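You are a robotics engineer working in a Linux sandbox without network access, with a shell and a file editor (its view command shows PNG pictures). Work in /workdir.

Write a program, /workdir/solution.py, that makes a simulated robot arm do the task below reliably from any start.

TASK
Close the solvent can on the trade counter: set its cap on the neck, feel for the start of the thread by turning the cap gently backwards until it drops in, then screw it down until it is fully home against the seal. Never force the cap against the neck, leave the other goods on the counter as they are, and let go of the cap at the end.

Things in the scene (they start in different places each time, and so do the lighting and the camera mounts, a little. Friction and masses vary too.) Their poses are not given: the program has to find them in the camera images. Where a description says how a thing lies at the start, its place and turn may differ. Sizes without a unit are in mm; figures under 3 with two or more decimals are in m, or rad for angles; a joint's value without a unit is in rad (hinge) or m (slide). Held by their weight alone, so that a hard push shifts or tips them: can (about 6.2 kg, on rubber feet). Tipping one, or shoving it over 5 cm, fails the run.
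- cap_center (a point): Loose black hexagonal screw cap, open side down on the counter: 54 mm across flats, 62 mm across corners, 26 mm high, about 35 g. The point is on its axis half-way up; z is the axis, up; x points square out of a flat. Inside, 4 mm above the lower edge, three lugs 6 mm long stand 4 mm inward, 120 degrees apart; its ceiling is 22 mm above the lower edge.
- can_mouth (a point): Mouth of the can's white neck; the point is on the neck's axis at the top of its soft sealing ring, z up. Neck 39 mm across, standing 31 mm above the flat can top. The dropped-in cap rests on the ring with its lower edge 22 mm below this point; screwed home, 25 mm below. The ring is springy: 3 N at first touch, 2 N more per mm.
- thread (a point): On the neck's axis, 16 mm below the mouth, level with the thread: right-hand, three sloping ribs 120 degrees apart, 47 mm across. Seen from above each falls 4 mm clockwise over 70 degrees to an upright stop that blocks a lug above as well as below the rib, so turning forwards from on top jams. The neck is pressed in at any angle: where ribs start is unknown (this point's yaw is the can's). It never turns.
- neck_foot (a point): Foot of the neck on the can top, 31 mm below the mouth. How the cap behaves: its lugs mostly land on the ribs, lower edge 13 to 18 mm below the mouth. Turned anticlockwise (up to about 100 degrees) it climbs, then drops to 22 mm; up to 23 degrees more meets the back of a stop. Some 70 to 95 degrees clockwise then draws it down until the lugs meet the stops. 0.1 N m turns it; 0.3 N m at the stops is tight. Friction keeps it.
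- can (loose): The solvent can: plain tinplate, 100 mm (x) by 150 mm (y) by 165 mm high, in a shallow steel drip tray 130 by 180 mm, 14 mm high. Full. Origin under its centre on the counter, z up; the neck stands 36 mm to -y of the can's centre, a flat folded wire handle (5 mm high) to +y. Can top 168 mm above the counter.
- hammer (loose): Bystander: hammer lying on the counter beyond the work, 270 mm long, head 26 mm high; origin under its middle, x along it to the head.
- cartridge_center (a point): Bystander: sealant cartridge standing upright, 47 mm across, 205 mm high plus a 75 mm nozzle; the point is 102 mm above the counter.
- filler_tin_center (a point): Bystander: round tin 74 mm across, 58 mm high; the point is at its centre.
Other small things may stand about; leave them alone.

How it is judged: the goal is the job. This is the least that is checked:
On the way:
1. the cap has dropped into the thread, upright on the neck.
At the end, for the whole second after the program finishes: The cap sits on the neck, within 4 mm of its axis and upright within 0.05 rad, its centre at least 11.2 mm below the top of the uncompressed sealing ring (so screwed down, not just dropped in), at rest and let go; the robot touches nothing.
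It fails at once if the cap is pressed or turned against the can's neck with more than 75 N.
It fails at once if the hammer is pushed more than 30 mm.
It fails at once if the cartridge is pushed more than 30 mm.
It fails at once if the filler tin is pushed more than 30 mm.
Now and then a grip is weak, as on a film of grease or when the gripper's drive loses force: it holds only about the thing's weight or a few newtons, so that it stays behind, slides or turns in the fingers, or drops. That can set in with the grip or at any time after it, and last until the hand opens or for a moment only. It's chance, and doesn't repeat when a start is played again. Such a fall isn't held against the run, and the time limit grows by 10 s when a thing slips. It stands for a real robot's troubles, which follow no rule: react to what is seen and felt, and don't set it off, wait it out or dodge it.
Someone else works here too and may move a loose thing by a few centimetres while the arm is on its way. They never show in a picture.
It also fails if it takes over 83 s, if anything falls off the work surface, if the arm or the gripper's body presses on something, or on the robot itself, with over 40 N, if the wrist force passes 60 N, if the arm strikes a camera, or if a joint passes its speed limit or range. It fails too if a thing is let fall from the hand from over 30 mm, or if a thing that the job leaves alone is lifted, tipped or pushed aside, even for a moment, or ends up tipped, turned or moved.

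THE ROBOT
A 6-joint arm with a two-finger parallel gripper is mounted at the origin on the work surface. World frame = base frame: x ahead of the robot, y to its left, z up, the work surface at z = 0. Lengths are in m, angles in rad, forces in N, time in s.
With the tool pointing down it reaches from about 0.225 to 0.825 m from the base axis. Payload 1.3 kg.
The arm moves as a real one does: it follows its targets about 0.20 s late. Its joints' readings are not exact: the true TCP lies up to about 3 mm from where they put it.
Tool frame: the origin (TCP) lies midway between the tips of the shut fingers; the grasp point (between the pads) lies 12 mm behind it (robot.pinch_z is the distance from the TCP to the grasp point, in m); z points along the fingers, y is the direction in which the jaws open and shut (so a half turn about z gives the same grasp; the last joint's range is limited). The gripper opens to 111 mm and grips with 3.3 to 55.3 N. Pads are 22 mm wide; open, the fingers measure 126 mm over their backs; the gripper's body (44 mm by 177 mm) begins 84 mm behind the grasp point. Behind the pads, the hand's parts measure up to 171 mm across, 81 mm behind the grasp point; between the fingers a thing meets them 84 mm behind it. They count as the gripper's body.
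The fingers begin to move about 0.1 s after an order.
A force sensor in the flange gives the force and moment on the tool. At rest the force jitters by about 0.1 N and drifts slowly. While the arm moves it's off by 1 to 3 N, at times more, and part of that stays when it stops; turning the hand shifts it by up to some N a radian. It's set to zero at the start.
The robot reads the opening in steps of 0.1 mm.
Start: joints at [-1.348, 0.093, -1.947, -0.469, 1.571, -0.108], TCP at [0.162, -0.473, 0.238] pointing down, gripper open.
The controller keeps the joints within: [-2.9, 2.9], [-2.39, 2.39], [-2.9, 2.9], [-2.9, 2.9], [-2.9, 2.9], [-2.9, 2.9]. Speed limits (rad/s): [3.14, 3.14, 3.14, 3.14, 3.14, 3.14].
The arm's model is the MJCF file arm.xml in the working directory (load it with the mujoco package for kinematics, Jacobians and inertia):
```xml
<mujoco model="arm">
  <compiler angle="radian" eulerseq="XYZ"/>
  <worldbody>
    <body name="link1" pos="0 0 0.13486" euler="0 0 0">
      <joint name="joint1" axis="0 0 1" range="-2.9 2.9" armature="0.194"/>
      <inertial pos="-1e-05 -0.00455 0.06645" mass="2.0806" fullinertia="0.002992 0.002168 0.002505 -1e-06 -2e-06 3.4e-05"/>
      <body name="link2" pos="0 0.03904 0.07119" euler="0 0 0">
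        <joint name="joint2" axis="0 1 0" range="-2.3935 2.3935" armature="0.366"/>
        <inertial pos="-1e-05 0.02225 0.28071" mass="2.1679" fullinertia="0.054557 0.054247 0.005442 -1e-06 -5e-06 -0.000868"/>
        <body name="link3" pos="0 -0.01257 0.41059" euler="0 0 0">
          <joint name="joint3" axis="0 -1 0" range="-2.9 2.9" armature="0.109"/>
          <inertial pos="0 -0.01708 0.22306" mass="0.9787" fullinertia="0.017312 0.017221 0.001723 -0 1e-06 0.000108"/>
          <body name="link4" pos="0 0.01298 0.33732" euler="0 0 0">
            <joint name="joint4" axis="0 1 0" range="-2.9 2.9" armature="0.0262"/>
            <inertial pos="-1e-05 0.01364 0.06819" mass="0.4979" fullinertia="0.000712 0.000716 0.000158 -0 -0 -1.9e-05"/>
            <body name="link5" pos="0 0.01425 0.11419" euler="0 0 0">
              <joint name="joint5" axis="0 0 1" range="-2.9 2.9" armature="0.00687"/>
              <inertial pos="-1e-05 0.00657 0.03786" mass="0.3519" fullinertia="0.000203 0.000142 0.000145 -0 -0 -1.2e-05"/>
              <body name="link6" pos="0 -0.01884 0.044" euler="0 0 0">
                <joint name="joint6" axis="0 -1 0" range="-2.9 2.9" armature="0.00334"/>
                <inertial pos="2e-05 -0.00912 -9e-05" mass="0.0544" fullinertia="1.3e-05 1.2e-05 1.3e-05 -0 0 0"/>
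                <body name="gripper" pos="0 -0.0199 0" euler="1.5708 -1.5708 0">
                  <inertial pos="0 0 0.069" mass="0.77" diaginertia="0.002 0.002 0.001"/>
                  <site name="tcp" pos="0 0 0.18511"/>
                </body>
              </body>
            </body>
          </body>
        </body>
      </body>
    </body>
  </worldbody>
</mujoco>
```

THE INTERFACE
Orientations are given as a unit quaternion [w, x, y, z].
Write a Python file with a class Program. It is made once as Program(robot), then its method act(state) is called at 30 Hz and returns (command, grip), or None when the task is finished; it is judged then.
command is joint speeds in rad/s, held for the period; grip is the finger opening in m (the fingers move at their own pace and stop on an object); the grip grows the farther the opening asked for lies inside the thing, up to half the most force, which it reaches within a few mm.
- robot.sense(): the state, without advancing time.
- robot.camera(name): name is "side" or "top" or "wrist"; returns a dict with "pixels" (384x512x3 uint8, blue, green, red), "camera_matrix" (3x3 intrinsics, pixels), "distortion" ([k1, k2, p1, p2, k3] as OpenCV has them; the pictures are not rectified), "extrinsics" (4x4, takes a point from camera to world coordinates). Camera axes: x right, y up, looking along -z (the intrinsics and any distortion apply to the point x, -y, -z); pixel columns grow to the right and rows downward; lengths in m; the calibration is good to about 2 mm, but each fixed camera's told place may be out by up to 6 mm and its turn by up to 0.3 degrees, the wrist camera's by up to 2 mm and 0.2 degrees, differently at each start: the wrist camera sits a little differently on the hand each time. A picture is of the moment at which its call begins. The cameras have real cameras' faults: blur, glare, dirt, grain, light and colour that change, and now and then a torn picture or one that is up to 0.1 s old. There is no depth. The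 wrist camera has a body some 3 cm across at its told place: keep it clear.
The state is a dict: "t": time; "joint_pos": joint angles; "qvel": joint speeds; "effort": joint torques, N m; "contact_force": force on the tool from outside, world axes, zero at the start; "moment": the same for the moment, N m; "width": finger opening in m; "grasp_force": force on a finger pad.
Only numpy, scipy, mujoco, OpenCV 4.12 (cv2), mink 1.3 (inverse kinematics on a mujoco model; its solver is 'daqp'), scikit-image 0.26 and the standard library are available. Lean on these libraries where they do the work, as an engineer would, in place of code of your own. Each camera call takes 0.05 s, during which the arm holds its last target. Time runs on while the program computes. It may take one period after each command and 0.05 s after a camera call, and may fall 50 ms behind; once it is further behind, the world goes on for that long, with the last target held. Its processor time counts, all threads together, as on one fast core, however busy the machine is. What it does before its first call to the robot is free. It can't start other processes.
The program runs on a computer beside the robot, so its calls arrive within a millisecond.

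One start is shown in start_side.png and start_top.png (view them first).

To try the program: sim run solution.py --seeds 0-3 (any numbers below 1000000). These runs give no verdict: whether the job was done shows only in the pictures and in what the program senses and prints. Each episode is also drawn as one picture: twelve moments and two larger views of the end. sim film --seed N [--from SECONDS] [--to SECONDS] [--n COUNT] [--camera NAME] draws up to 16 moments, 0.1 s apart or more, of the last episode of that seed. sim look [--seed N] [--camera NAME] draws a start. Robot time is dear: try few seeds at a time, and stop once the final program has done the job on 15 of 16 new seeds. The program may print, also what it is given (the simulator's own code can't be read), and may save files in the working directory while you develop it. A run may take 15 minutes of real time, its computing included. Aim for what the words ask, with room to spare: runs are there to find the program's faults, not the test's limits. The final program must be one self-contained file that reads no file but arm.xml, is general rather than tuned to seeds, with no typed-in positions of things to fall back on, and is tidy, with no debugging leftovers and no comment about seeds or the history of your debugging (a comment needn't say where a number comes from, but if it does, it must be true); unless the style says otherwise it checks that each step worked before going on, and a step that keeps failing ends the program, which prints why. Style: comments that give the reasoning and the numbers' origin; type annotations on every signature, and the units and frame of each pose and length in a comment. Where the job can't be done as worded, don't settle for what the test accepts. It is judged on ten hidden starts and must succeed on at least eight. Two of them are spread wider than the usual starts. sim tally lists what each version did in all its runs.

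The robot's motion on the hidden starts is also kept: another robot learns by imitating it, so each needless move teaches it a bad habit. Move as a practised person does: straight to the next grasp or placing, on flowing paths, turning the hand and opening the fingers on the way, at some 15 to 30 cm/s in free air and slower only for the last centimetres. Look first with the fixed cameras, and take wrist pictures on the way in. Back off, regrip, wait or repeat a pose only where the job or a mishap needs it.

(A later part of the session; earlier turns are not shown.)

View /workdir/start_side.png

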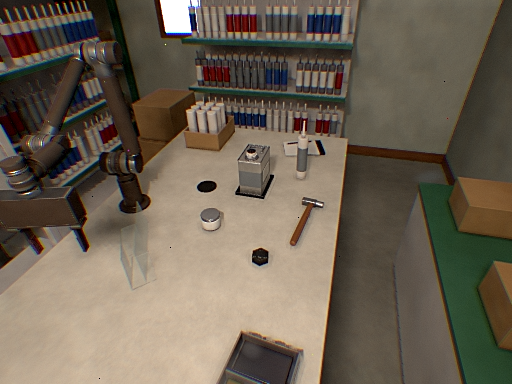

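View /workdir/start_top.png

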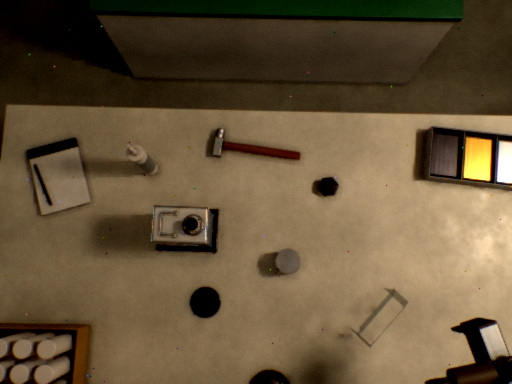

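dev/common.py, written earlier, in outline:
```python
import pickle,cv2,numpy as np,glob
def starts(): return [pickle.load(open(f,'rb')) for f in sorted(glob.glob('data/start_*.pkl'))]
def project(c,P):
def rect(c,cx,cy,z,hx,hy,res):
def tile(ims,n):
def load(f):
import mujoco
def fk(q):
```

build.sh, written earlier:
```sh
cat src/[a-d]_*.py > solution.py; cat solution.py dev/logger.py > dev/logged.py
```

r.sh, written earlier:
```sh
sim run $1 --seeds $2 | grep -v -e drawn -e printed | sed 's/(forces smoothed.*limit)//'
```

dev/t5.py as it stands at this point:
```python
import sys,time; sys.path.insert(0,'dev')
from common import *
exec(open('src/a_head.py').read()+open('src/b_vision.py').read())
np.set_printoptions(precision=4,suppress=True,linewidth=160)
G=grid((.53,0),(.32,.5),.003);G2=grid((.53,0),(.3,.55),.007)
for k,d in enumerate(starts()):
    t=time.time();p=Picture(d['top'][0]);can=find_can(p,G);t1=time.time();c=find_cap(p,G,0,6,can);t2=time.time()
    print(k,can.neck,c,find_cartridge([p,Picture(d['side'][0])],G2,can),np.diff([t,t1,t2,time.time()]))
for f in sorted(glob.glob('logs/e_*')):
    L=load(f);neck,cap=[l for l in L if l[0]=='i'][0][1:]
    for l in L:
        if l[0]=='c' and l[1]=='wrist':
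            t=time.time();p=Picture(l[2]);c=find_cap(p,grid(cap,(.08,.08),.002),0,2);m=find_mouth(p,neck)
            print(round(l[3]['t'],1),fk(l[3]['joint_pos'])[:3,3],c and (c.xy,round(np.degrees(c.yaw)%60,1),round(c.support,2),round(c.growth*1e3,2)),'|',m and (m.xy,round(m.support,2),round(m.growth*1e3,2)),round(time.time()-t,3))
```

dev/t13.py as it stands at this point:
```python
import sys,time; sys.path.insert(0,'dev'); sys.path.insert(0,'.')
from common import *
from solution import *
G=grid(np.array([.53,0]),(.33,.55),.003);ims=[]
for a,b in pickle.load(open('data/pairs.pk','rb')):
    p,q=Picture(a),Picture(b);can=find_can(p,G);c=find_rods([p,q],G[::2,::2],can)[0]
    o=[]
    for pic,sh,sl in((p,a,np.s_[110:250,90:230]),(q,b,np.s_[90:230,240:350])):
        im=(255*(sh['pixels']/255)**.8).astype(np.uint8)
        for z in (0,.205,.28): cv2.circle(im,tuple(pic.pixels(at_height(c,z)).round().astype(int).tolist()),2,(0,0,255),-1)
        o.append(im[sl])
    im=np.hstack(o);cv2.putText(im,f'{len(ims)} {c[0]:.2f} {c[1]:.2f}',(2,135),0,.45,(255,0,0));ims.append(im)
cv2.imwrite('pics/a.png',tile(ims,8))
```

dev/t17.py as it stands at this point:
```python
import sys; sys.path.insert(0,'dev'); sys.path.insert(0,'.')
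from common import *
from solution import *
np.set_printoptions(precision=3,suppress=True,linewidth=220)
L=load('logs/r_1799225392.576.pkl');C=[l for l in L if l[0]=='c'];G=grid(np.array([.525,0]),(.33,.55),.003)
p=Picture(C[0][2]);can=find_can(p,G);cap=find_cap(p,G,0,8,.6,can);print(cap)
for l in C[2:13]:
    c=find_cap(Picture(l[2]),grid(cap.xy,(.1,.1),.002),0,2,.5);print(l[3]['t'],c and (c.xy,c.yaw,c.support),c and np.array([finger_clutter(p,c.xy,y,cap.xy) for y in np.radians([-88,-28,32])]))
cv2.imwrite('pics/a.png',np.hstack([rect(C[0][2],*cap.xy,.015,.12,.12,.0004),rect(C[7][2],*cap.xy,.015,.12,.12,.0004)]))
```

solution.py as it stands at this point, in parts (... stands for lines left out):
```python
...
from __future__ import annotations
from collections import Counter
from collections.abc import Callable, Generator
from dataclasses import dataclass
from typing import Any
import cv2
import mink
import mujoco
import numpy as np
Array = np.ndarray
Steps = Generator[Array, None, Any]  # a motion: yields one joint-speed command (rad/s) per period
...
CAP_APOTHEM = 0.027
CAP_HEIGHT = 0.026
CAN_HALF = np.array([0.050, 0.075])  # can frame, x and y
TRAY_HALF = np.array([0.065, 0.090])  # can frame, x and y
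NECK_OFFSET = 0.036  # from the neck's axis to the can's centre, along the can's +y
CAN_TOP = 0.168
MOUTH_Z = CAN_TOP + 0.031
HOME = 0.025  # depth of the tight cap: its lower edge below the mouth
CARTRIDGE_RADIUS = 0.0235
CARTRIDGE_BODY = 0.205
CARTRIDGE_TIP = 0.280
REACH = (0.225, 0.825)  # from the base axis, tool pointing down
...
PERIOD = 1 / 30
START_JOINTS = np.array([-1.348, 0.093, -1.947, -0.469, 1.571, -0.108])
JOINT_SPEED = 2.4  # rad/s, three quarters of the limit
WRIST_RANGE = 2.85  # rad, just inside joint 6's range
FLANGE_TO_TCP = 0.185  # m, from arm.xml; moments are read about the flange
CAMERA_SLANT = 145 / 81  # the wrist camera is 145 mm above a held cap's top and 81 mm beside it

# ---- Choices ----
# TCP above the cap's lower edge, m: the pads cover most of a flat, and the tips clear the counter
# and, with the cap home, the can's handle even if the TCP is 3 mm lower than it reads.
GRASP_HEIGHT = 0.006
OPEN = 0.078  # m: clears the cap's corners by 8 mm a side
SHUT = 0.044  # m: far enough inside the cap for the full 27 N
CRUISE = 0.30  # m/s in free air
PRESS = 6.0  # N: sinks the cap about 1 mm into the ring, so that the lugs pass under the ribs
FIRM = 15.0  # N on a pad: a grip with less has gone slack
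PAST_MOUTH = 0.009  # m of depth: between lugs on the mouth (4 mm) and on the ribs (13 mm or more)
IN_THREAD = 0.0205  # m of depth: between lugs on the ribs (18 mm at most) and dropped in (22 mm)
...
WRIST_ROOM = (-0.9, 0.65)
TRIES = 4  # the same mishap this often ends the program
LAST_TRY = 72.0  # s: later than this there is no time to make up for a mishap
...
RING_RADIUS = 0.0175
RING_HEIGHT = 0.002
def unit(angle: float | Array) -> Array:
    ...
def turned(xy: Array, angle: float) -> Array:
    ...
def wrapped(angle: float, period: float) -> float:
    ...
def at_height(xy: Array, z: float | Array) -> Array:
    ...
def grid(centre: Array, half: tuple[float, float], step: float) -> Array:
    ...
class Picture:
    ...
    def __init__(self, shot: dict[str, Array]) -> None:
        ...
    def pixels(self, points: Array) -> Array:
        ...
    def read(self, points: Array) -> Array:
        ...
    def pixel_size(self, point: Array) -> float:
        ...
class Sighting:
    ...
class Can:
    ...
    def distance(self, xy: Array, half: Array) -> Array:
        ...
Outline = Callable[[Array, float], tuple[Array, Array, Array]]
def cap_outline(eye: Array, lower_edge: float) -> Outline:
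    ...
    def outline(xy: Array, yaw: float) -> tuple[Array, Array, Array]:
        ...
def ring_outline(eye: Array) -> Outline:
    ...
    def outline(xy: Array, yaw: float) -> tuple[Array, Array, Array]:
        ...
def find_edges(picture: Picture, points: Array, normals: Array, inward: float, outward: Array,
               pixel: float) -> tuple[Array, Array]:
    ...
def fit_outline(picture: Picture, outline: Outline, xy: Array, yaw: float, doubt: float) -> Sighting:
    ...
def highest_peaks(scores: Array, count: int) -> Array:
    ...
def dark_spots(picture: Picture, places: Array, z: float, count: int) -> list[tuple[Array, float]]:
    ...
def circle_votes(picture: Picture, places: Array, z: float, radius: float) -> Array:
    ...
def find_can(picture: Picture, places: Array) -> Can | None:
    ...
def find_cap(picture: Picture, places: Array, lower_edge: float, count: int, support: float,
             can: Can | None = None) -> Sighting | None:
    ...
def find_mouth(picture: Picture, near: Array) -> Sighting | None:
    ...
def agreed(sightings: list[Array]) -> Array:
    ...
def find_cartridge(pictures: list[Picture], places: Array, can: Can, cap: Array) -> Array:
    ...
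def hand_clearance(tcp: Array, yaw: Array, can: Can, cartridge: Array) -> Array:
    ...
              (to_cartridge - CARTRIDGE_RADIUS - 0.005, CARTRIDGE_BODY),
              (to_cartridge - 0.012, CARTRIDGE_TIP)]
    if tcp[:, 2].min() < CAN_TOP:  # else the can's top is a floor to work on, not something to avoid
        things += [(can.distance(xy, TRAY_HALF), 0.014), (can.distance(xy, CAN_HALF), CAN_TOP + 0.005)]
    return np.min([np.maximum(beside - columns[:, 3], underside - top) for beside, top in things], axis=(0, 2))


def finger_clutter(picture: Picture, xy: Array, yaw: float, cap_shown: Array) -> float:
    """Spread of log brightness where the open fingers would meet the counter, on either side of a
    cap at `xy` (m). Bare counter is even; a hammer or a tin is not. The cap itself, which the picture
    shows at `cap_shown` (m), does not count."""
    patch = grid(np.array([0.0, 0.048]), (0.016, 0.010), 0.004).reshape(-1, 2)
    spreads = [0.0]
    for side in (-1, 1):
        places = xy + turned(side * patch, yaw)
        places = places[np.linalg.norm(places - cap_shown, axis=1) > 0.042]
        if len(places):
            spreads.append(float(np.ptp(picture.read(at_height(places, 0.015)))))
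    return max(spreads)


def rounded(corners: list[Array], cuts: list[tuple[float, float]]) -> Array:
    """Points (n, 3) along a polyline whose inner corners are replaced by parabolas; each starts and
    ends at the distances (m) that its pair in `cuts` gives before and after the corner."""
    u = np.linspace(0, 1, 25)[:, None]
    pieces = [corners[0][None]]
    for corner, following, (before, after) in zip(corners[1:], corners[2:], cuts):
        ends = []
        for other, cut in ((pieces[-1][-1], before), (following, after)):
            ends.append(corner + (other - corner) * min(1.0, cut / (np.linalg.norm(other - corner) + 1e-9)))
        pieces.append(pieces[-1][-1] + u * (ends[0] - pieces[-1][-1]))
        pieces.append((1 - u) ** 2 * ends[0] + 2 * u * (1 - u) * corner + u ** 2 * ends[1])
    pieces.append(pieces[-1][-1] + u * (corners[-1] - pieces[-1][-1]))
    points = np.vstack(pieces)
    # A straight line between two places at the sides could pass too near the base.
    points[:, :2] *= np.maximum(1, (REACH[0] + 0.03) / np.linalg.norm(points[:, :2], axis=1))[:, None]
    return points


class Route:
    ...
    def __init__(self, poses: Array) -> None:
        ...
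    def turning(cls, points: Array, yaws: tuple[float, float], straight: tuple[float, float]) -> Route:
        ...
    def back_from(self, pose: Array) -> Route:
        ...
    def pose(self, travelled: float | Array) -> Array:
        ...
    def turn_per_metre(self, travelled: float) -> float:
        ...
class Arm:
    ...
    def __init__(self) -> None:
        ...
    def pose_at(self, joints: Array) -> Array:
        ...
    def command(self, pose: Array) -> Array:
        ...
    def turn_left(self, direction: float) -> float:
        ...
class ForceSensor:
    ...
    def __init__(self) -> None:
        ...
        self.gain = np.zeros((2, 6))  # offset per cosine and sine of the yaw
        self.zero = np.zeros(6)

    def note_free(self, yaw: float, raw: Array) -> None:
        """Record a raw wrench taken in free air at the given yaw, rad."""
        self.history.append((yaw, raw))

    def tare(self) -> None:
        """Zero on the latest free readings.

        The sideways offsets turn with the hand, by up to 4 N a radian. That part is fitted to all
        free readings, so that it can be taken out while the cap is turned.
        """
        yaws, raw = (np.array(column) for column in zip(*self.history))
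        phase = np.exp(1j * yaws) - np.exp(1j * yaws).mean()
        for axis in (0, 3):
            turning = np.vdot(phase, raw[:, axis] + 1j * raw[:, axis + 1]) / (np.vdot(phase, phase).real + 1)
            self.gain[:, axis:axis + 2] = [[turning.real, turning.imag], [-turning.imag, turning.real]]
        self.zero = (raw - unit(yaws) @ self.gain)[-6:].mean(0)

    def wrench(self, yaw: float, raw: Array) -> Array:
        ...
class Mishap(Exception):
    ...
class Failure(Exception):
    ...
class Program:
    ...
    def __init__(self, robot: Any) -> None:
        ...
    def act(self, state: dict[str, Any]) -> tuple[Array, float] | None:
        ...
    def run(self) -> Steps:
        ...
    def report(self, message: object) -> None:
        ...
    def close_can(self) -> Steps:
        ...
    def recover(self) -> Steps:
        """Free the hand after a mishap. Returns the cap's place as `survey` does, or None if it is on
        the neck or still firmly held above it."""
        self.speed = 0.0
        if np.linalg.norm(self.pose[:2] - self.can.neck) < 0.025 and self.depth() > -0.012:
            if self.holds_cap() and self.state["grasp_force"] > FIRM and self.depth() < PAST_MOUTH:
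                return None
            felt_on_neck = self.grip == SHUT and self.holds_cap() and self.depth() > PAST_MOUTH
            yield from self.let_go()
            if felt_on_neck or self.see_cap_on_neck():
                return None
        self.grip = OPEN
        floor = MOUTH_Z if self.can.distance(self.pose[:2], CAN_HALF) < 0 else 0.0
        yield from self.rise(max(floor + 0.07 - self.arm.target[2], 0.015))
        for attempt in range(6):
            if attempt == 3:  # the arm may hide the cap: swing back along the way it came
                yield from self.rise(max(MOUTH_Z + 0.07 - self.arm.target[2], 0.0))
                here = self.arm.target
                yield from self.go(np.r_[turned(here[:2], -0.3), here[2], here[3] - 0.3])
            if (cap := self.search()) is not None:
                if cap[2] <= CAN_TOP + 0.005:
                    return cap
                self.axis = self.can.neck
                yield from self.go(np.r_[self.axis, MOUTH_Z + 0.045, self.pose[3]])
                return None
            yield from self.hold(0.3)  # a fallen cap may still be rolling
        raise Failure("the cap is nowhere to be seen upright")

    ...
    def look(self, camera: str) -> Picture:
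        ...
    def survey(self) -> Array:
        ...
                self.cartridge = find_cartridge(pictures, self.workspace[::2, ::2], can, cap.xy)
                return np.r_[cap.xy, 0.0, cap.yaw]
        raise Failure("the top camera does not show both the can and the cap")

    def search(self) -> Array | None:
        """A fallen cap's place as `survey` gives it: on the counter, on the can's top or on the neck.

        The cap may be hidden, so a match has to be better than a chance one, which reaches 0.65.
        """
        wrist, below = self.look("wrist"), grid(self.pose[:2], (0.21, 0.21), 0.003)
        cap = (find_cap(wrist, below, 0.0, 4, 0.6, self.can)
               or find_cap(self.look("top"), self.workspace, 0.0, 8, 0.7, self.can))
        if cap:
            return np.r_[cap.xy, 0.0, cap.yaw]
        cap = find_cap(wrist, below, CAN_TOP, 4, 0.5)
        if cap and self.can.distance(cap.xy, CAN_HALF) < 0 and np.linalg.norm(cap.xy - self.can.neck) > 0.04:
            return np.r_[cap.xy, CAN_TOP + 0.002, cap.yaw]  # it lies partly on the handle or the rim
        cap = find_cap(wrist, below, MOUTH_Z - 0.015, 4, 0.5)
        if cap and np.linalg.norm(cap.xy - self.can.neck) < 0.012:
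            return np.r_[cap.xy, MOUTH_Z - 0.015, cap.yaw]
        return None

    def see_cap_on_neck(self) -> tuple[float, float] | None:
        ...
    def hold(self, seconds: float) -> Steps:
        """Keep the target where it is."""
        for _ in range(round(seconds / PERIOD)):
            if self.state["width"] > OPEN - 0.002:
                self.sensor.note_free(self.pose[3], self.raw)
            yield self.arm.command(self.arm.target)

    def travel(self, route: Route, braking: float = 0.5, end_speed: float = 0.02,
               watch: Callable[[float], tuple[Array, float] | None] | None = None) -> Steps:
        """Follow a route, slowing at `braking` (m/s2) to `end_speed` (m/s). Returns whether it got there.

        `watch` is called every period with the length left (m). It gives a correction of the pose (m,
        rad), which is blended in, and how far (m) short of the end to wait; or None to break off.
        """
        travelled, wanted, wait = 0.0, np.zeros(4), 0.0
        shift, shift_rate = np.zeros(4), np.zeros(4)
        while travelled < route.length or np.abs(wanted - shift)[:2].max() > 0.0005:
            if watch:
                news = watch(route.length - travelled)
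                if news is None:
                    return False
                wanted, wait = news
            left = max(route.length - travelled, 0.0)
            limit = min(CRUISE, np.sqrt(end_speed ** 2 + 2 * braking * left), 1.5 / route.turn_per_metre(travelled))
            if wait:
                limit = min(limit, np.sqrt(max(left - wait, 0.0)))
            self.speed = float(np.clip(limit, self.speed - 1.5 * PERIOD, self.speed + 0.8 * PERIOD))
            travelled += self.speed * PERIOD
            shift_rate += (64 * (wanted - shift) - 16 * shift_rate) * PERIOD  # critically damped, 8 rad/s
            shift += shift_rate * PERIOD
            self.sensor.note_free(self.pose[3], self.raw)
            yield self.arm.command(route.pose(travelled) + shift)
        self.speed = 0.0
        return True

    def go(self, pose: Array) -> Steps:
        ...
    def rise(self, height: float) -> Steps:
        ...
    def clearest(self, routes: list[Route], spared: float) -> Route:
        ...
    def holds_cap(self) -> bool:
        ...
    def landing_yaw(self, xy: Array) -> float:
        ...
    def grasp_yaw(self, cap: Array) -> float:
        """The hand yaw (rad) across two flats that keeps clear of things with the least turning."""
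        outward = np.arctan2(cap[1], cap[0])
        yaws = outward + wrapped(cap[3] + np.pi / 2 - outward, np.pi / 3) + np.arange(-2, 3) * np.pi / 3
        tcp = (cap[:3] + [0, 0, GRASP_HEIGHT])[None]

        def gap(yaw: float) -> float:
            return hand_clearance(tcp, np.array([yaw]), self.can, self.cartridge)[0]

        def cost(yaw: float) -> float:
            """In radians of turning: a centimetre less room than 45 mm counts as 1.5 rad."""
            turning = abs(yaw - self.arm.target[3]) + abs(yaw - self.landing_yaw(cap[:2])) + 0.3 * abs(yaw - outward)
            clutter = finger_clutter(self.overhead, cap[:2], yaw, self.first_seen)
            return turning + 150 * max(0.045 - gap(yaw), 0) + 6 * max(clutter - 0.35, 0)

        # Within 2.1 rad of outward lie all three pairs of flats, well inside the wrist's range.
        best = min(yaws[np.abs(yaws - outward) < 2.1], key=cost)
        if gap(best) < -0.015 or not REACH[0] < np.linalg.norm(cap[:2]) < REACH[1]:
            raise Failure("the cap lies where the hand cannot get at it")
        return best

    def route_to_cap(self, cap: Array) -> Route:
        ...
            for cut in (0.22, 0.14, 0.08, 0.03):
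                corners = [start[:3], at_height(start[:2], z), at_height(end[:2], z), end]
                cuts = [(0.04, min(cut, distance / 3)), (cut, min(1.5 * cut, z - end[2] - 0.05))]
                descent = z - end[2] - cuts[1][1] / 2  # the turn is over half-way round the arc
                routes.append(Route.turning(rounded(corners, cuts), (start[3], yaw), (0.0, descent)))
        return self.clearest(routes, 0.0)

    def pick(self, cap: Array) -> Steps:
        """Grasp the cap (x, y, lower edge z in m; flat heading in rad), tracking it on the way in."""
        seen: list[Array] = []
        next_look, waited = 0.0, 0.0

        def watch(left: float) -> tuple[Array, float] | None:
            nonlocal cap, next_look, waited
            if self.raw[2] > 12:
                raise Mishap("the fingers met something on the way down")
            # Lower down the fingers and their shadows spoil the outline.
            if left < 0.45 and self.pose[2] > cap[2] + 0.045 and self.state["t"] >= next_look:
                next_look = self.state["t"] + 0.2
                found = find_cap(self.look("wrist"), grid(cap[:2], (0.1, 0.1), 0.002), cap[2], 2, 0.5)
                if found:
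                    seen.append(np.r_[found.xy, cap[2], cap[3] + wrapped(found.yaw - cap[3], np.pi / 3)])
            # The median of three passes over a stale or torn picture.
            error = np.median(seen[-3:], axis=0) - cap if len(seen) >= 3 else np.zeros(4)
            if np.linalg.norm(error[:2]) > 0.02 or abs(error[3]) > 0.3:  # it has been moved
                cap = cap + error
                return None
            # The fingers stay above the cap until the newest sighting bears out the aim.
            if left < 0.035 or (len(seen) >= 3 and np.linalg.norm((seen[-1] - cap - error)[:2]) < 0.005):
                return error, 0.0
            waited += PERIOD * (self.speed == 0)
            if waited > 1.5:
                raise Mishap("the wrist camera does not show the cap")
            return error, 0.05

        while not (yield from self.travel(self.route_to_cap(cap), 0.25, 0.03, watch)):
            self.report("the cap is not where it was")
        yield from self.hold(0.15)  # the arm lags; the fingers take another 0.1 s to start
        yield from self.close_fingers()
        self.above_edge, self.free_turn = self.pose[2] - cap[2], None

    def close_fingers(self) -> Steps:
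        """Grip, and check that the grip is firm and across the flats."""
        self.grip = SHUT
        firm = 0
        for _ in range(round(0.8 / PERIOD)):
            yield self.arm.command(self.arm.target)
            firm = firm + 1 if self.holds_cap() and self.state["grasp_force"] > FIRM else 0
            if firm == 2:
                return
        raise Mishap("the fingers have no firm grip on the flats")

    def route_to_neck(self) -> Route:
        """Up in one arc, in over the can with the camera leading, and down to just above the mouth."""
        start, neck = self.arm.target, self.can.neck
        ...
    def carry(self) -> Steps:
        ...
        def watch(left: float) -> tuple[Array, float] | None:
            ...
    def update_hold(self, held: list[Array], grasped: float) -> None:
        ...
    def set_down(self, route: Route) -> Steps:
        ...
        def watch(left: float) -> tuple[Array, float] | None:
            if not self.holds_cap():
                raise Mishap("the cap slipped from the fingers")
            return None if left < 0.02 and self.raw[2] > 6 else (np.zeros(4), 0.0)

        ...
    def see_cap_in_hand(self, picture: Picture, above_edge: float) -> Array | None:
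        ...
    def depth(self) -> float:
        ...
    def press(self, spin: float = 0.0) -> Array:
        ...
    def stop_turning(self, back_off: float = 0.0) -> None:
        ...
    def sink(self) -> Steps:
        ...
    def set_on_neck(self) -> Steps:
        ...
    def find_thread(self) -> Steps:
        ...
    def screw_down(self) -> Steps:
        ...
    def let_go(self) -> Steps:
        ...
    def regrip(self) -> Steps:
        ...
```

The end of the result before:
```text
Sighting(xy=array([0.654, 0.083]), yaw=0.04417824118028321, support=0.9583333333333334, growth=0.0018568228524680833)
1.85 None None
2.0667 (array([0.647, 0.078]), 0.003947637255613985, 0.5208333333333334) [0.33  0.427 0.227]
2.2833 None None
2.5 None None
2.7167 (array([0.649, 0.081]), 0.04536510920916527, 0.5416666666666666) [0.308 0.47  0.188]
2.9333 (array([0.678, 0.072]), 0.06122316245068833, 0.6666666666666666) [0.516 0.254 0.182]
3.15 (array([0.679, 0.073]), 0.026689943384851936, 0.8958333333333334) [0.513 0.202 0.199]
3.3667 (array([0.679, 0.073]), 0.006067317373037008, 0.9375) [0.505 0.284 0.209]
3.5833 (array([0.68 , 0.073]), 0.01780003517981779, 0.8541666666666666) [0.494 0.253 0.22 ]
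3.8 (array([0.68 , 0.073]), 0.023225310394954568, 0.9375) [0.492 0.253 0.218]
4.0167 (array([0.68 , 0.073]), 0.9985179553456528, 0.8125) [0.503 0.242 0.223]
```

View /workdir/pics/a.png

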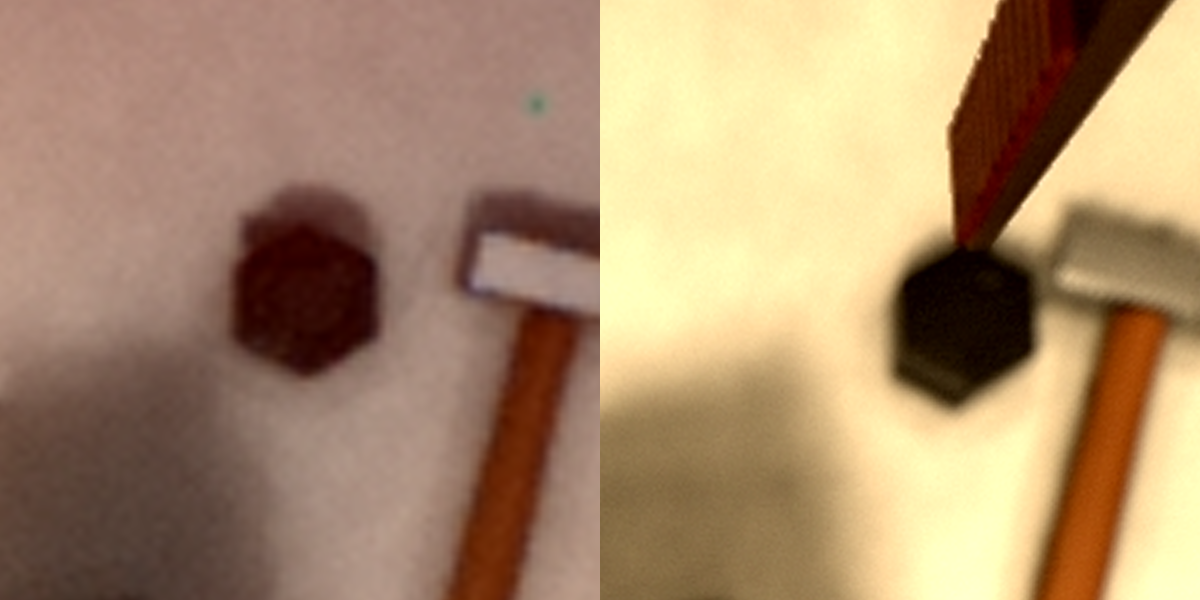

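```bash
cd /workdir; python - <<'E'
s=open('src/c_motion.py').read()
def between(a,b,new):
    global s
    i=s.index(a);j=s.index(b,i);s=s[:i]+new+s[j:]
def rep(a,b):
    global s
    assert a in s,a
    s=s.replace(a,b)
between('def finger_clutter','def rounded','''def finger_clutter(picture: Picture, xy: Array, yaw: float, cap_shown: Array) -> float:
    """The sharpest edge where the open fingers would come down beside a cap at `xy` (world, m).

    Bare counter and soft shadows have none; a hammer or a tin has. The cap itself, which the picture
    shows at `cap_shown` (world, m), does not count, but its contrast is the unit, as glare dims all alike.
    """
    around = picture.read(at_height(cap_shown + 0.045 * unit(np.arange(12) * np.pi / 6), CAP_HEIGHT))
    contrast = max(np.median(around) - picture.read(at_height(cap_shown, CAP_HEIGHT)), 0.3)
    # A fingertip's footprint, and 1 cm more for the top camera's error.
    patch = grid(np.array([0.0, 0.046]), (0.020, 0.013), 0.003)
    sharpest = 0.0
    for side in (-1, 1):
        places = xy + turned(side * patch, yaw)
        edges = 2 * np.linalg.norm(np.gradient(picture.read(at_height(places, 0.015))), axis=0)
        sharpest = max(sharpest, np.max(edges * (np.linalg.norm(places - cap_shown, axis=-1) > 0.042)))
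    return float(sharpest / contrast)


''')
open('src/c_motion.py','w').write(s)
s=open('src/d_task.py').read()
between('''            """In radians of turning''','''        # Within 2.1''','''            """In radians of turning. Room is worth a turn, and the last 12 mm outweigh all else."""
            turning = abs(yaw - self.arm.target[3]) + abs(yaw - self.landing_yaw(cap[:2])) + 0.3 * abs(yaw - outward)
            room = gap(yaw)
            clutter = finger_clutter(self.overhead, cap[:2], yaw, self.first_seen)
            return turning + 150 * max(0.045 - room, 0) + 1000 * max(0.012 - room, 0) + 15 * max(clutter - 0.15, 0)

''')
between('    def pick(self','    def close_fingers','''    def pick(self, cap: Array) -> Steps:
        """Grasp the cap (x, y, lower edge z in m; flat heading in rad), tracking it on the way in."""
        seen: list[Array] = []
        error, next_look, waited = np.zeros(4), 0.0, 0.0

        def check_free() -> None:
            if self.raw[2] > 7:  # twice the sensor's error in motion
                raise Mishap("the fingers met something on the way down")

        def watch(left: float) -> tuple[Array, float] | None:
            nonlocal error, next_look, waited
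            check_free()
            # Lower down the fingers and their shadows spoil the outline.
            if left < 0.45 and self.pose[2] > cap[2] + 0.045 and self.state["t"] >= next_look:
                next_look = self.state["t"] + 0.2
                found = find_cap(self.look("wrist"), grid(cap[:2], (0.1, 0.1), 0.002), cap[2], 2, 0.5)
                if found:
                    seen.append(np.r_[found.xy, cap[2], cap[3] + wrapped(found.yaw - cap[3], np.pi / 3)])
                if len(seen) >= 3:  # the median of three passes over a stale or torn picture
                    error = np.median(seen[-3:], axis=0) - cap
                    moved = np.linalg.norm(error[:2])
                    if moved > 0.02 or (moved > 0.012 and abs(self.grasp_yaw(cap + error) - route.poses[-1, 3]) > 0.6):
                        return None
            # The fingers stay above the cap until the newest sighting bears out the aim.
            if left < 0.035 or (len(seen) >= 3 and np.linalg.norm((seen[-1] - cap - error)[:2]) < 0.005):
                return error, 0.0
            waited += PERIOD * (self.speed == 0)
            if waited > 1.5:
                raise Mishap("the wrist camera does not show the cap")
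            return error, 0.05

        route = self.route_to_cap(cap)
        while not (yield from self.travel(route, 0.25, 0.03, watch)):
            self.report("the cap is not where it was")
            cap, error = cap + error, np.zeros(4)
            route = self.route_to_cap(cap)
        for command in self.hold(0.15):  # the arm lags; the fingers take another 0.1 s to start
            check_free()
            yield command
        yield from self.close_fingers()
        self.above_edge, self.free_turn = self.pose[2] - cap[2], None

''')
rep("swing back along the way it came","swing it aside")
rep("The cap may be hidden, so a match has to be better than a chance one, which reaches 0.65.","The cap may be hidden, so a match in the coarse top picture has to be better than a chance\n        one, whose support reaches 0.65.")
between('''    def travel(''','''        """Follow a route''','''    def travel(self, route: Route, braking: float, end_speed: float,
               watch: Callable[[float], tuple[Array, float] | None]) -> Steps:
''')
between('        travelled, wanted, wait','            left = max(route','''        travelled = 0.0
        wanted, shift, shift_rate = np.zeros(4), np.zeros(4), np.zeros(4)
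        while travelled < route.length or np.abs(wanted - shift)[:2].max() > 0.0005:
            news = watch(route.length - travelled)
            if news is None:
                return False
            wanted, wait = news
''')
rep("            limit = min(CRUISE,","            # Slower, too, where the hand would otherwise turn at over 1.5 rad/s.\n            limit = min(CRUISE,")
open('src/d_task.py','w').write(s)
s=open('src/a_head.py').read()
rep("OPEN = 0.078  # m: clears the cap's corners by 8 mm a side","OPEN = 0.074  # m: clears the cap's flats by 10 mm a side and its corners by 6 mm")
open('src/a_head.py','w').write(s)
s=open('src/b_vision.py').read()
rep('''    moved = len(recent) > 2 and np.linalg.norm(recent[-1] - recent[-2]) < 0.003 \\
        and np.linalg.norm(recent[-1] - median) > 0.012
''','''    moved = (len(recent) > 2 and np.linalg.norm(recent[-1] - recent[-2]) < 0.003
             and np.linalg.norm(recent[-1] - median) > 0.012)
''')
open('src/b_vision.py','w').write(s)
E
sh dev/build.sh; awk 'length>120' solution.py; python dev/t17.py
cat > dev/t18.py <<'E'
import sys; sys.path.insert(0,'dev'); sys.path.insert(0,'.')
from common import *
from solution import *
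D=starts();E=np.mean([d['top'][0]['extrinsics'] for d in D],0);P=Program(None);ims=[];T=[]
shots=[a for a,b in pickle.load(open('data/pairs.pk','rb'))][:28]+[dict(D[0]['top'][0],extrinsics=E,pixels=cv2.imread(f'tops/{n}.png')) for n in (1043,1059,1087,1099,1065,1112,1061,1072,1005,1056,1098,1119)]
for c in shots:
    p=Picture(c);P.overhead=p;P.can=find_can(p,P.workspace);cap=find_cap(p,P.workspace,0,8,.6,P.can);P.first_seen=cap.xy;P.cartridge=np.array([2.,2])
    y=P.grasp_yaw(np.r_[cap.xy,0,cap.yaw]);im=(255*(rect(c,*cap.xy,.015,.125,.125,.001)/255)**.7).astype(np.uint8)
    for cx,cy,hx,hy in((0,.041,.011,.004),(0,-.041,.011,.004),(0,0,.022,.0885),(.081,0,.015,.015)):
        q=turned(np.array([[1,1],[1,-1],[-1,-1],[-1,1]])*[hx,hy]+[cx,cy],y);cv2.polylines(im,[(q*[1e3,-1e3]+125).astype(np.int32)],True,(0,0,255))
    cv2.putText(im,' '.join(f'{finger_clutter(p,cap.xy,y+k*np.pi/3,cap.xy):.2f}' for k in range(3))+f' {np.degrees(y):.0f}',(2,12),0,.45,(255,0,0));ims.append(im)
cv2.imwrite('pics/a.png',tile(ims,8))
E
python dev/t18.py
```

View /workdir/pics/a.png

```text
Sighting(xy=array([0.654, 0.083]), yaw=0.04417824118028321, support=0.9583333333333334, growth=0.0018568228524680833)
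1.85 None None
2.0667 (array([0.647, 0.078]), 0.003947637255613985, 0.5208333333333334) [0.095 0.266 0.3  ]
2.2833 None None
2.5 None None
2.7167 (array([0.649, 0.081]), 0.04536510920916527, 0.5416666666666666) [0.097 0.269 0.283]
2.9333 (array([0.678, 0.072]), 0.06122316245068833, 0.6666666666666666) [0.312 0.317 0.262]
3.15 (array([0.679, 0.073]), 0.026689943384851936, 0.8958333333333334) [0.328 0.334 0.267]
3.3667 (array([0.679, 0.073]), 0.006067317373037008, 0.9375) [0.345 0.328 0.266]
3.5833 (array([0.68 , 0.073]), 0.01780003517981779, 0.8541666666666666) [0.37  0.317 0.272]
3.8 (array([0.68 , 0.073]), 0.023225310394954568, 0.9375) [0.356 0.318 0.273]
4.0167 (array([0.68 , 0.073]), 0.9985179553456528, 0.8125) [0.378 0.32  0.265]
```

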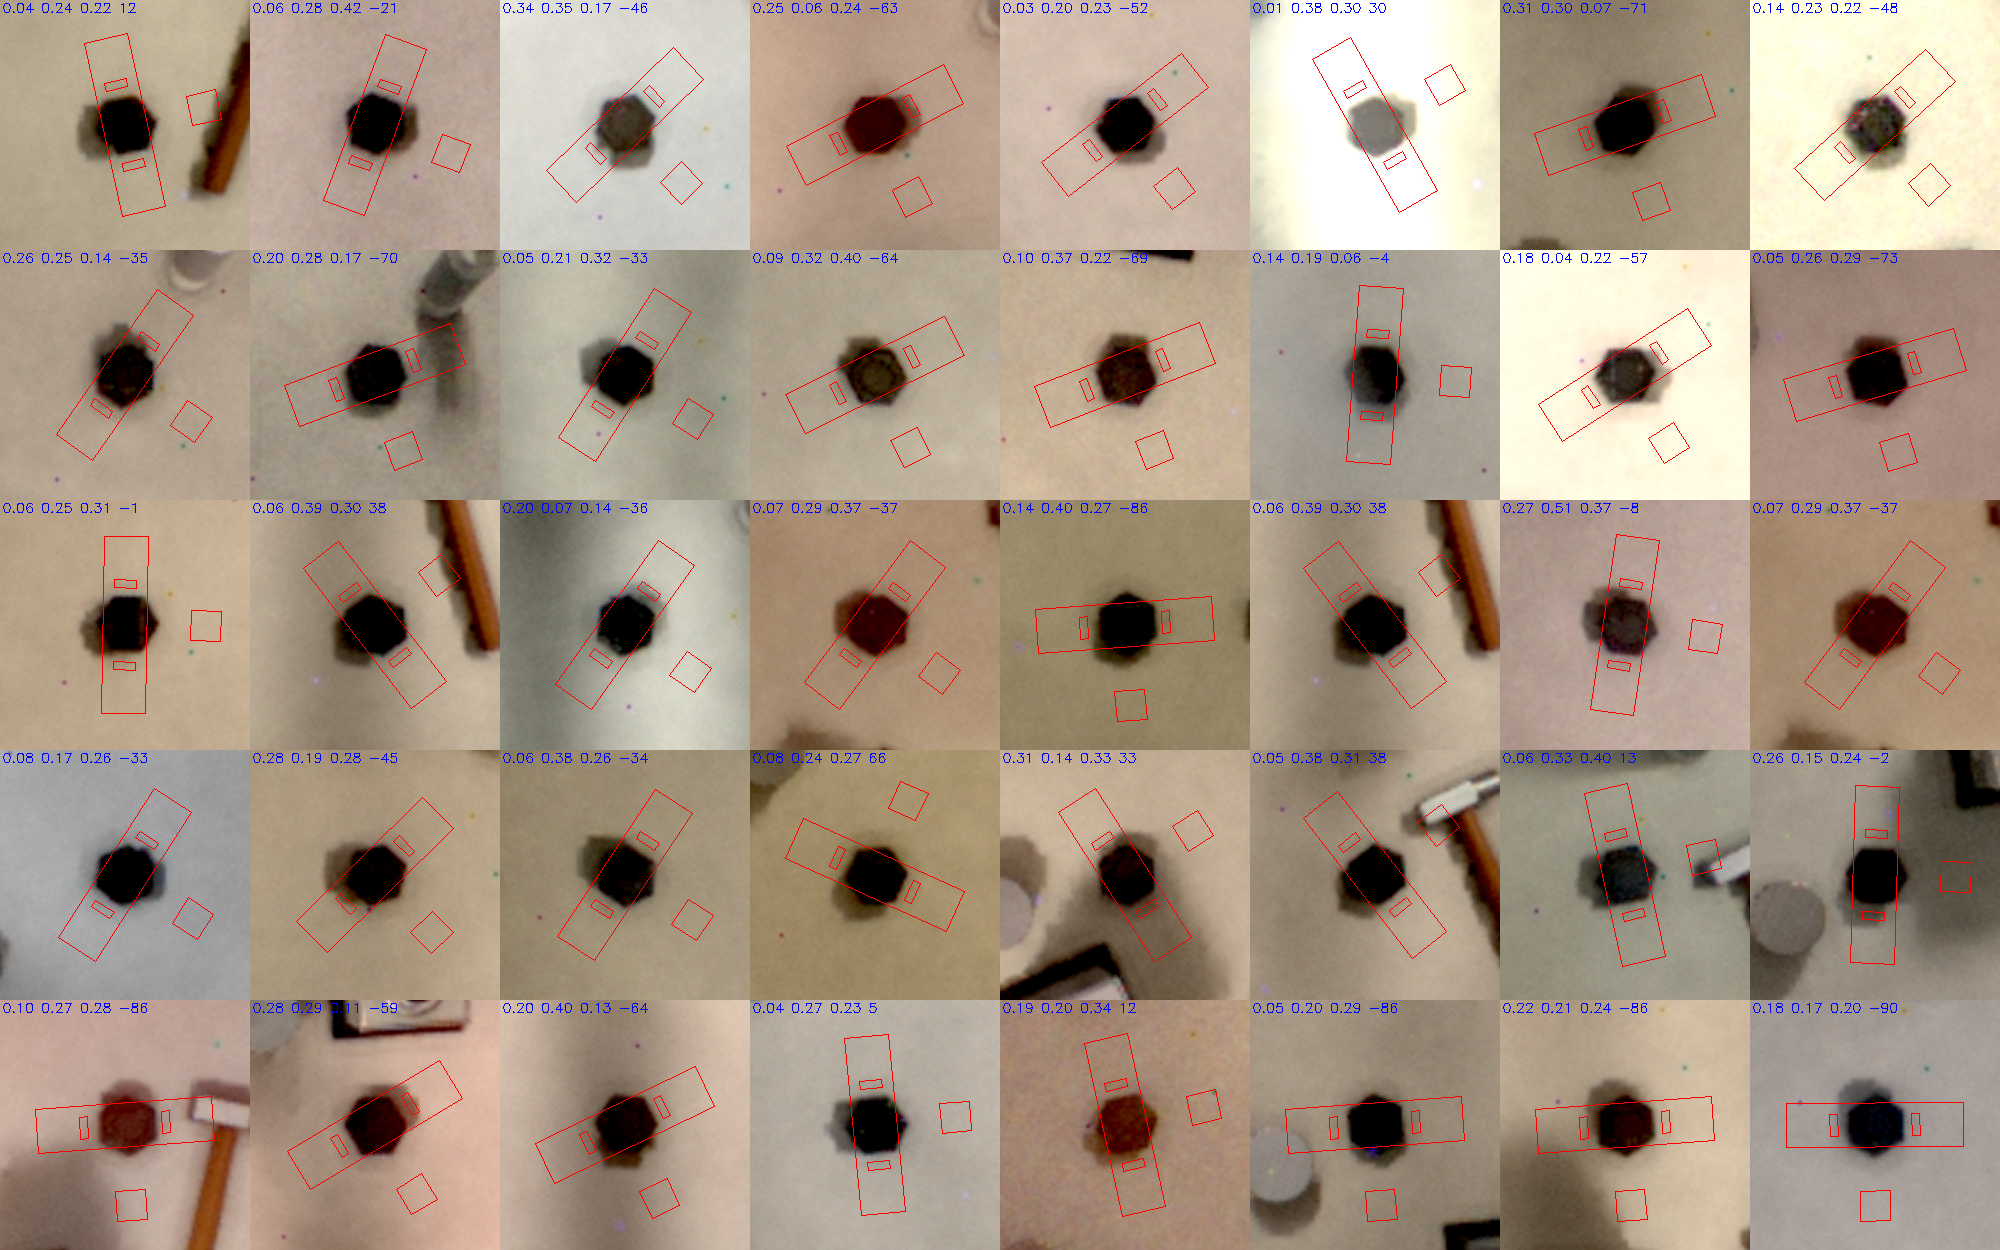

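```bash
cd /workdir; python - <<'E'
s=open('src/c_motion.py').read()
s=s.replace("axis=-1) > 0.042)))","axis=-1) > 0.058)))").replace('''The cap itself, which the picture
    shows at `cap_shown` (world, m), does not count, but its contrast is the unit, as glare dims all alike.''','''The cap, which the picture shows
    at `cap_shown` (world, m), does not count, nor its shadow out to 58 mm. The cap's contrast is the
    unit, as glare dims all edges alike.''')
open('src/c_motion.py','w').write(s)
s=open('src/d_task.py').read()
s=s.replace("15 * max(clutter - 0.15, 0)","20 * max(clutter - 0.12, 0)")
open('src/d_task.py','w').write(s)
E
sh dev/build.sh; awk 'length>120' solution.py; python dev/t17.py | tail -6; python dev/t18.py;  sh dev/r.sh dev/logged.py 1065,1059,1112,1043
```

View /workdir/pics/a.png

```text
2.9333 (array([0.678, 0.072]), 0.06122316245068833, 0.6666666666666666) [0.312 0.317 0.114]
3.15 (array([0.679, 0.073]), 0.026689943384851936, 0.8958333333333334) [0.328 0.334 0.133]
3.3667 (array([0.679, 0.073]), 0.006067317373037008, 0.9375) [0.345 0.328 0.166]
3.5833 (array([0.68 , 0.073]), 0.01780003517981779, 0.8541666666666666) [0.37  0.317 0.193]
3.8 (array([0.68 , 0.073]), 0.023225310394954568, 0.9375) [0.356 0.318 0.196]
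4.0167 (array([0.68 , 0.073]), 0.9985179553456528, 0.8125) [0.378 0.32  0.207]
seed 1065: ran (17.83 s)
  peaks : {'wrist_N': 6.17, 'joint_speed': 0.64}; upsets: ['cap was moved 29 mm at 2.7 s']
    logs/r_1799225614.393.pkl
    3.1 s: the cap is not where it was
    15.6 s: the cap is screwed home
    felt depth 25.1 peak Mz 0.41 max Fz 6.7 seen 25.3
seed 1059: ran (21.49 s, 0.06 s of it while the program computed)
  peaks : {'wrist_N': 5.6, 'joint_speed': 0.62}; upsets: ['cap was moved 35 mm at 2.6 s']
    logs/r_1799225614.365.pkl
    4.0 s: the cap is not where it was
    19.2 s: the cap is screwed home
    felt depth 25.2 peak Mz 0.61 max Fz 6.7 seen 25.6
seed 1112: ran (17.6 s)
  peaks : {'wrist_N': 5.56, 'joint_speed': 0.49}
    logs/r_1799225614.360.pkl
    15.3 s: the cap is screwed home
    felt depth 25.3 peak Mz 0.41 max Fz 6.7 seen 26.2
seed 1043: ran (22.22 s)
  peaks : {'wrist_N': 10.44, 'joint_speed': 0.44}; upsets: ['cap was moved 22 mm at 2.7 s']
    logs/r_1799225614.347.pkl
    WEAK at 5.2833
    7.0 s: the grip went slack, so the cap was put back
    20.0 s: the cap is screwed home
    felt depth 25.3 peak Mz 0.46 max Fz 11.0 seen 24.2
4 run
```

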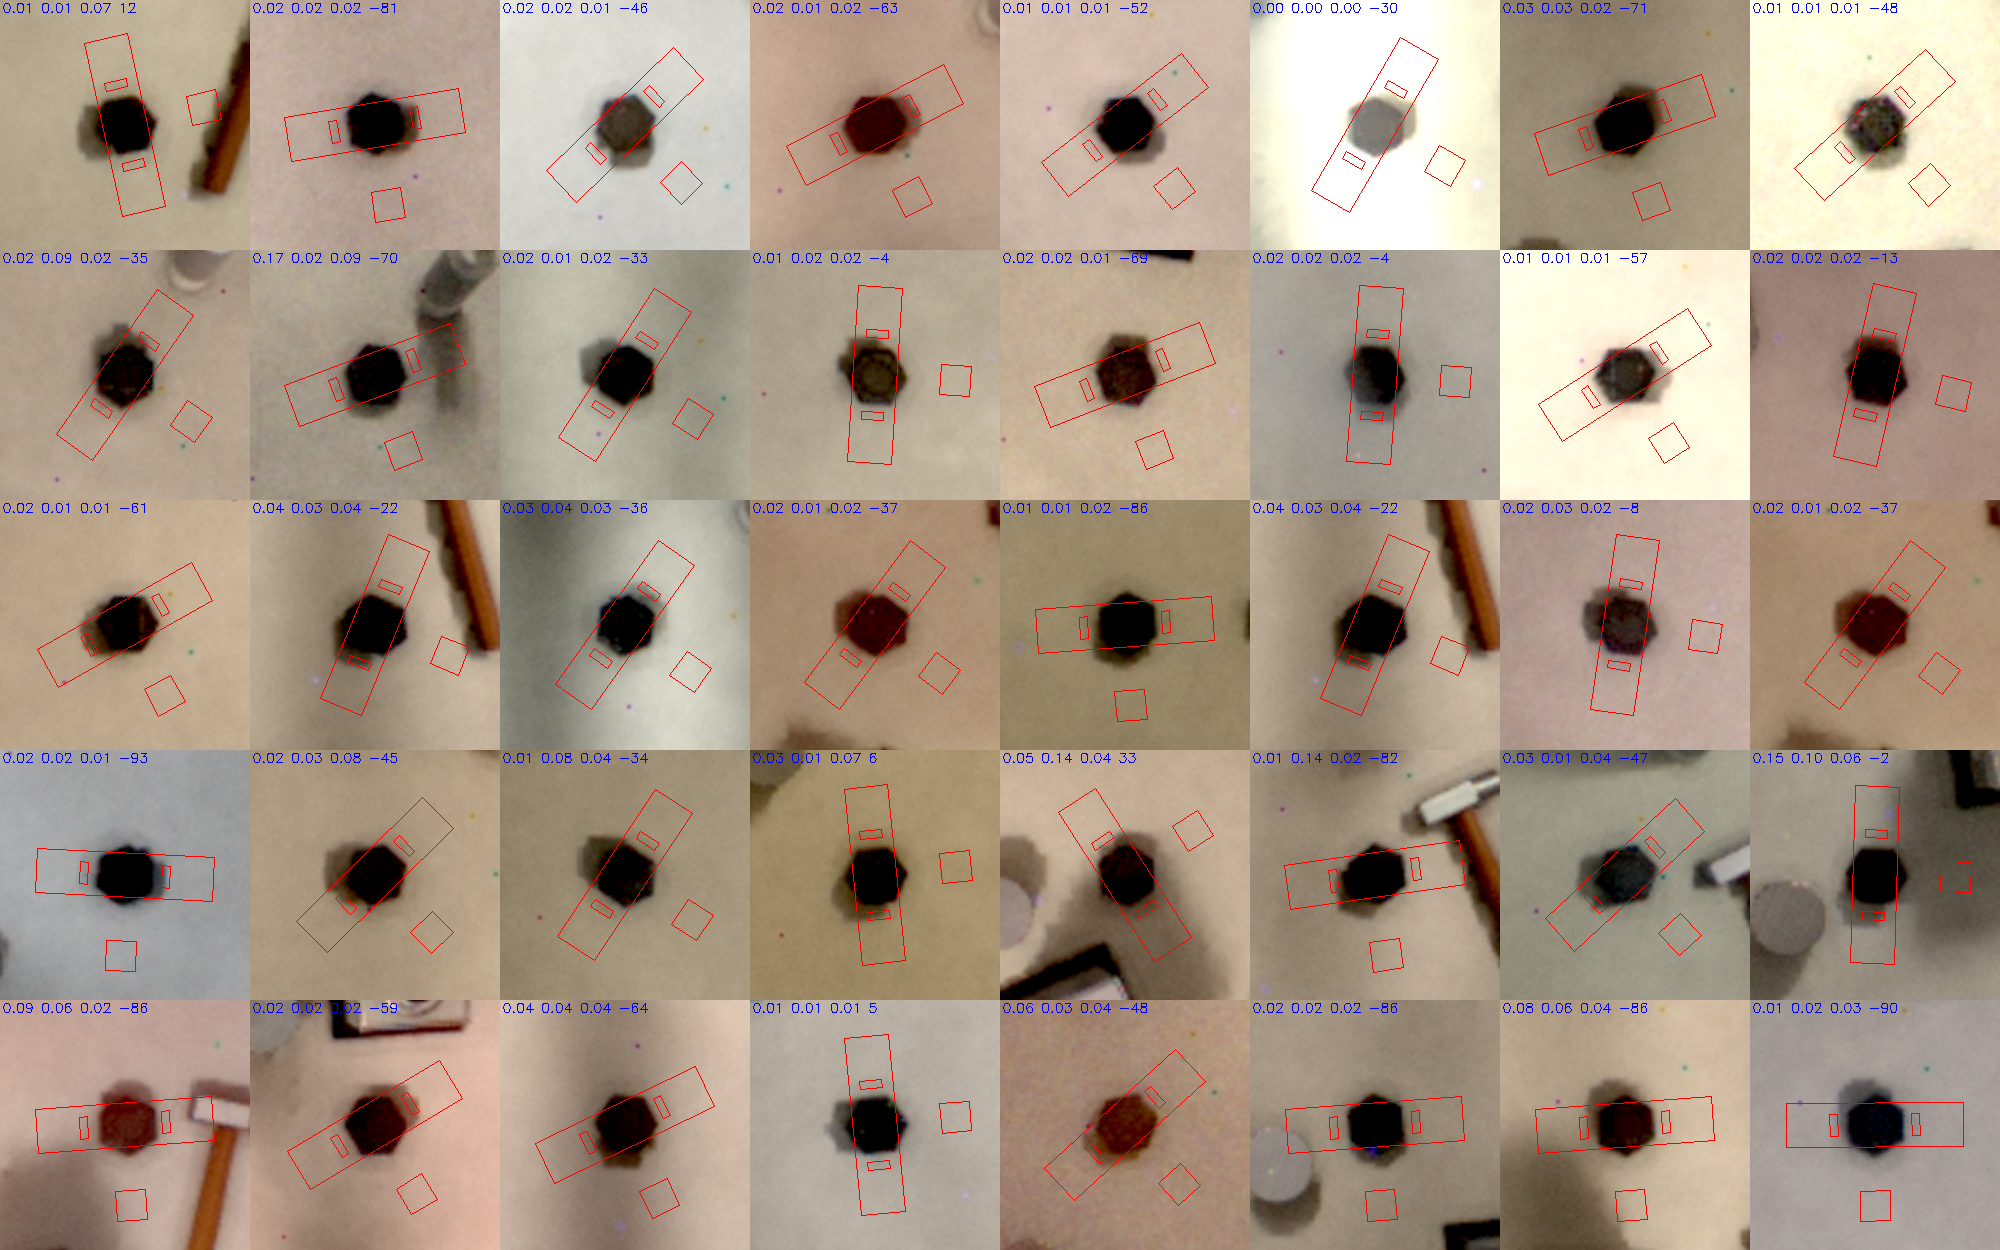

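```bash
cd /workdir; python - <<'E'
s=open('src/c_motion.py').read()
s=s.replace('''    def tare(self)''','''    def bumped(self, raw: Array) -> bool:
        """Whether a raw wrench pushes up by 6 N, twice the error in motion, more than in the last second."""
        recent = [wrench[2] for _, wrench in self.history[-30:]]
        return bool(recent) and raw[2] > np.median(recent) + 6

    def tare(self)''')
open('src/c_motion.py','w').write(s)
s=open('src/d_task.py').read()
s=s.replace("if self.raw[2] > 7:  # twice the sensor's error in motion","if self.sensor.bumped(self.raw):").replace("left < 0.02 and self.raw[2] > 6","left < 0.02 and self.sensor.bumped(self.raw)")
open('src/d_task.py','w').write(s)
E
sh dev/build.sh; awk 'length>120' solution.py; grep -n -i -e dbg -e seed solution.py; python - <<'E'
import ast,re,sys,glob
src=open('/workdir/solution.py').read();t=ast.parse(src)
for n in ast.walk(t):
    if isinstance(n,ast.FunctionDef):
        if n.returns is None or any(a.annotation is None and a.arg not in('self','cls') for a in n.args.args): print('unannotated',n.name)
        if len(re.findall(r'\b'+n.name+r'\b',src))<2: print('unused',n.name)
for c in re.findall(r'^([A-Z_]+) =',src,re.M):
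    if len(re.findall(r'\b'+c+r'\b',src))<2: print('unused',c)
sys.path.insert(0,'dev')
from common import *
m=[]
for f in glob.glob('logs/r_*'):
    S=[l for l in load(f) if l[0]=='s'];z=[]
    for s in S:
        if s[6]<.05: break
        z.append(s[1]['contact_force'][2])
    if len(z)>5: m.append(max(z[i]-np.median(z[max(i-30,0):i]) for i in range(1,len(z))))
print(np.sort(m)[-6:],len(src.splitlines()))
E
sh dev/r.sh solution.py 5000-5015
```

```text
unused act
[ 2.27067454  2.37693565  2.52407731  2.54445271  2.62064337 13.53315567] 1114
seed 5000: ran (18.77 s, 0.06 s of it while the program computed)
  peaks : {'wrist_N': 10.53, 'joint_speed': 0.34}; upsets: ['cap was moved 32 mm at 1.5 s']
    1.9 s: the cap is not where it was
    16.5 s: the cap is screwed home
seed 5001: ran (17.12 s)
  peaks : {'wrist_N': 12.09, 'joint_speed': 0.36}
    14.9 s: the cap is screwed home
seed 5002: ran (18.29 s, 0.06 s of it while the program computed)
  peaks : {'wrist_N': 5.6, 'joint_speed': 0.31}; upsets: ['cap was moved 31 mm at 1.6 s']
    2.1 s: the cap is not where it was
    16.0 s: the cap is screwed home
seed 5003: ran (18.05 s)
  peaks : {'wrist_N': 10.91, 'joint_speed': 0.4}; upsets: ['cap was moved 25 mm at 2.2 s']
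    2.4 s: the cap is not where it was
    15.8 s: the cap is screwed home
seed 5004: ran (18.15 s)
  peaks : {'wrist_N': 10.6, 'joint_speed': 0.47}
    15.9 s: the cap is screwed home
seed 5005: ran (18.48 s)
  peaks : {'wrist_N': 11.15, 'joint_speed': 0.53}
    16.2 s: the cap is screwed home
seed 5006: ran (18.75 s)
  peaks : {'wrist_N': 6.63, 'joint_speed': 0.29}
    16.5 s: the cap is screwed home
seed 5007: ran (18.02 s)
  peaks : {'wrist_N': 11.2, 'joint_speed': 0.35}
    15.8 s: the cap is screwed home
seed 5008: ran (18.05 s)
  peaks : {'wrist_N': 5.42, 'joint_speed': 0.37}
    15.8 s: the cap is screwed home
seed 5009: ran (17.81 s, 0.09 s of it while the program computed)
  peaks : {'wrist_N': 10.79, 'joint_speed': 0.42}; upsets: ['cap was moved 29 mm at 2.7 s']
    3.1 s: the cap is not where it was
    15.6 s: the cap is screwed home
seed 5010: ran (16.5 s)
  peaks : {'wrist_N': 9.29, 'joint_speed': 0.52}; upsets: ['cap was moved 34 mm at 2.4 s']
    2.7 s: the cap is not where it was
    14.2 s: the cap is screwed home
seed 5011: ran (18.15 s)
  peaks : {'wrist_N': 11.64, 'joint_speed': 0.4}
    15.9 s: the cap is screwed home
seed 5012: ran (23.9 s)
  peaks : {'wrist_N': 5.12, 'joint_speed': 0.45}
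    8.3 s: the grip went slack, so the cap was put back
    21.6 s: the cap is screwed home
seed 5013: ran (20.17 s)
  peaks : {'wrist_N': 11.67, 'joint_speed': 0.45}; upsets: ['cap was moved 25 mm at 2.9 s']
    3.3 s: the cap is not where it was
    9.9 s: the cap slipped in the fingers
    17.9 s: the cap is screwed home
seed 5014: ran (16.3 s)
  peaks : {'wrist_N': 8.14, 'joint_speed': 0.4}
    14.1 s: the cap is screwed home
seed 5015: ran (43.98 s)
  peaks : {'wrist_N': 6.37, 'joint_speed': 0.44}; upsets: ['cap was moved 31 mm at 2.8 s']
    3.1 s: the cap is not where it was
    10.2 s: the cap slipped in the fingers
    16.2 s: the cap slipped in the fingers
    18.8 s: the cap slipped in the fingers
    24.4 s: the cap finds nothing to rest on
    30.0 s: the cap finds nothing to rest on
    35.6 s: the cap finds nothing to rest on
    41.3 s: the cap finds nothing to rest on
    41.9 s: giving up: the cap finds nothing to rest on, with no tries or no time left
16 run
```

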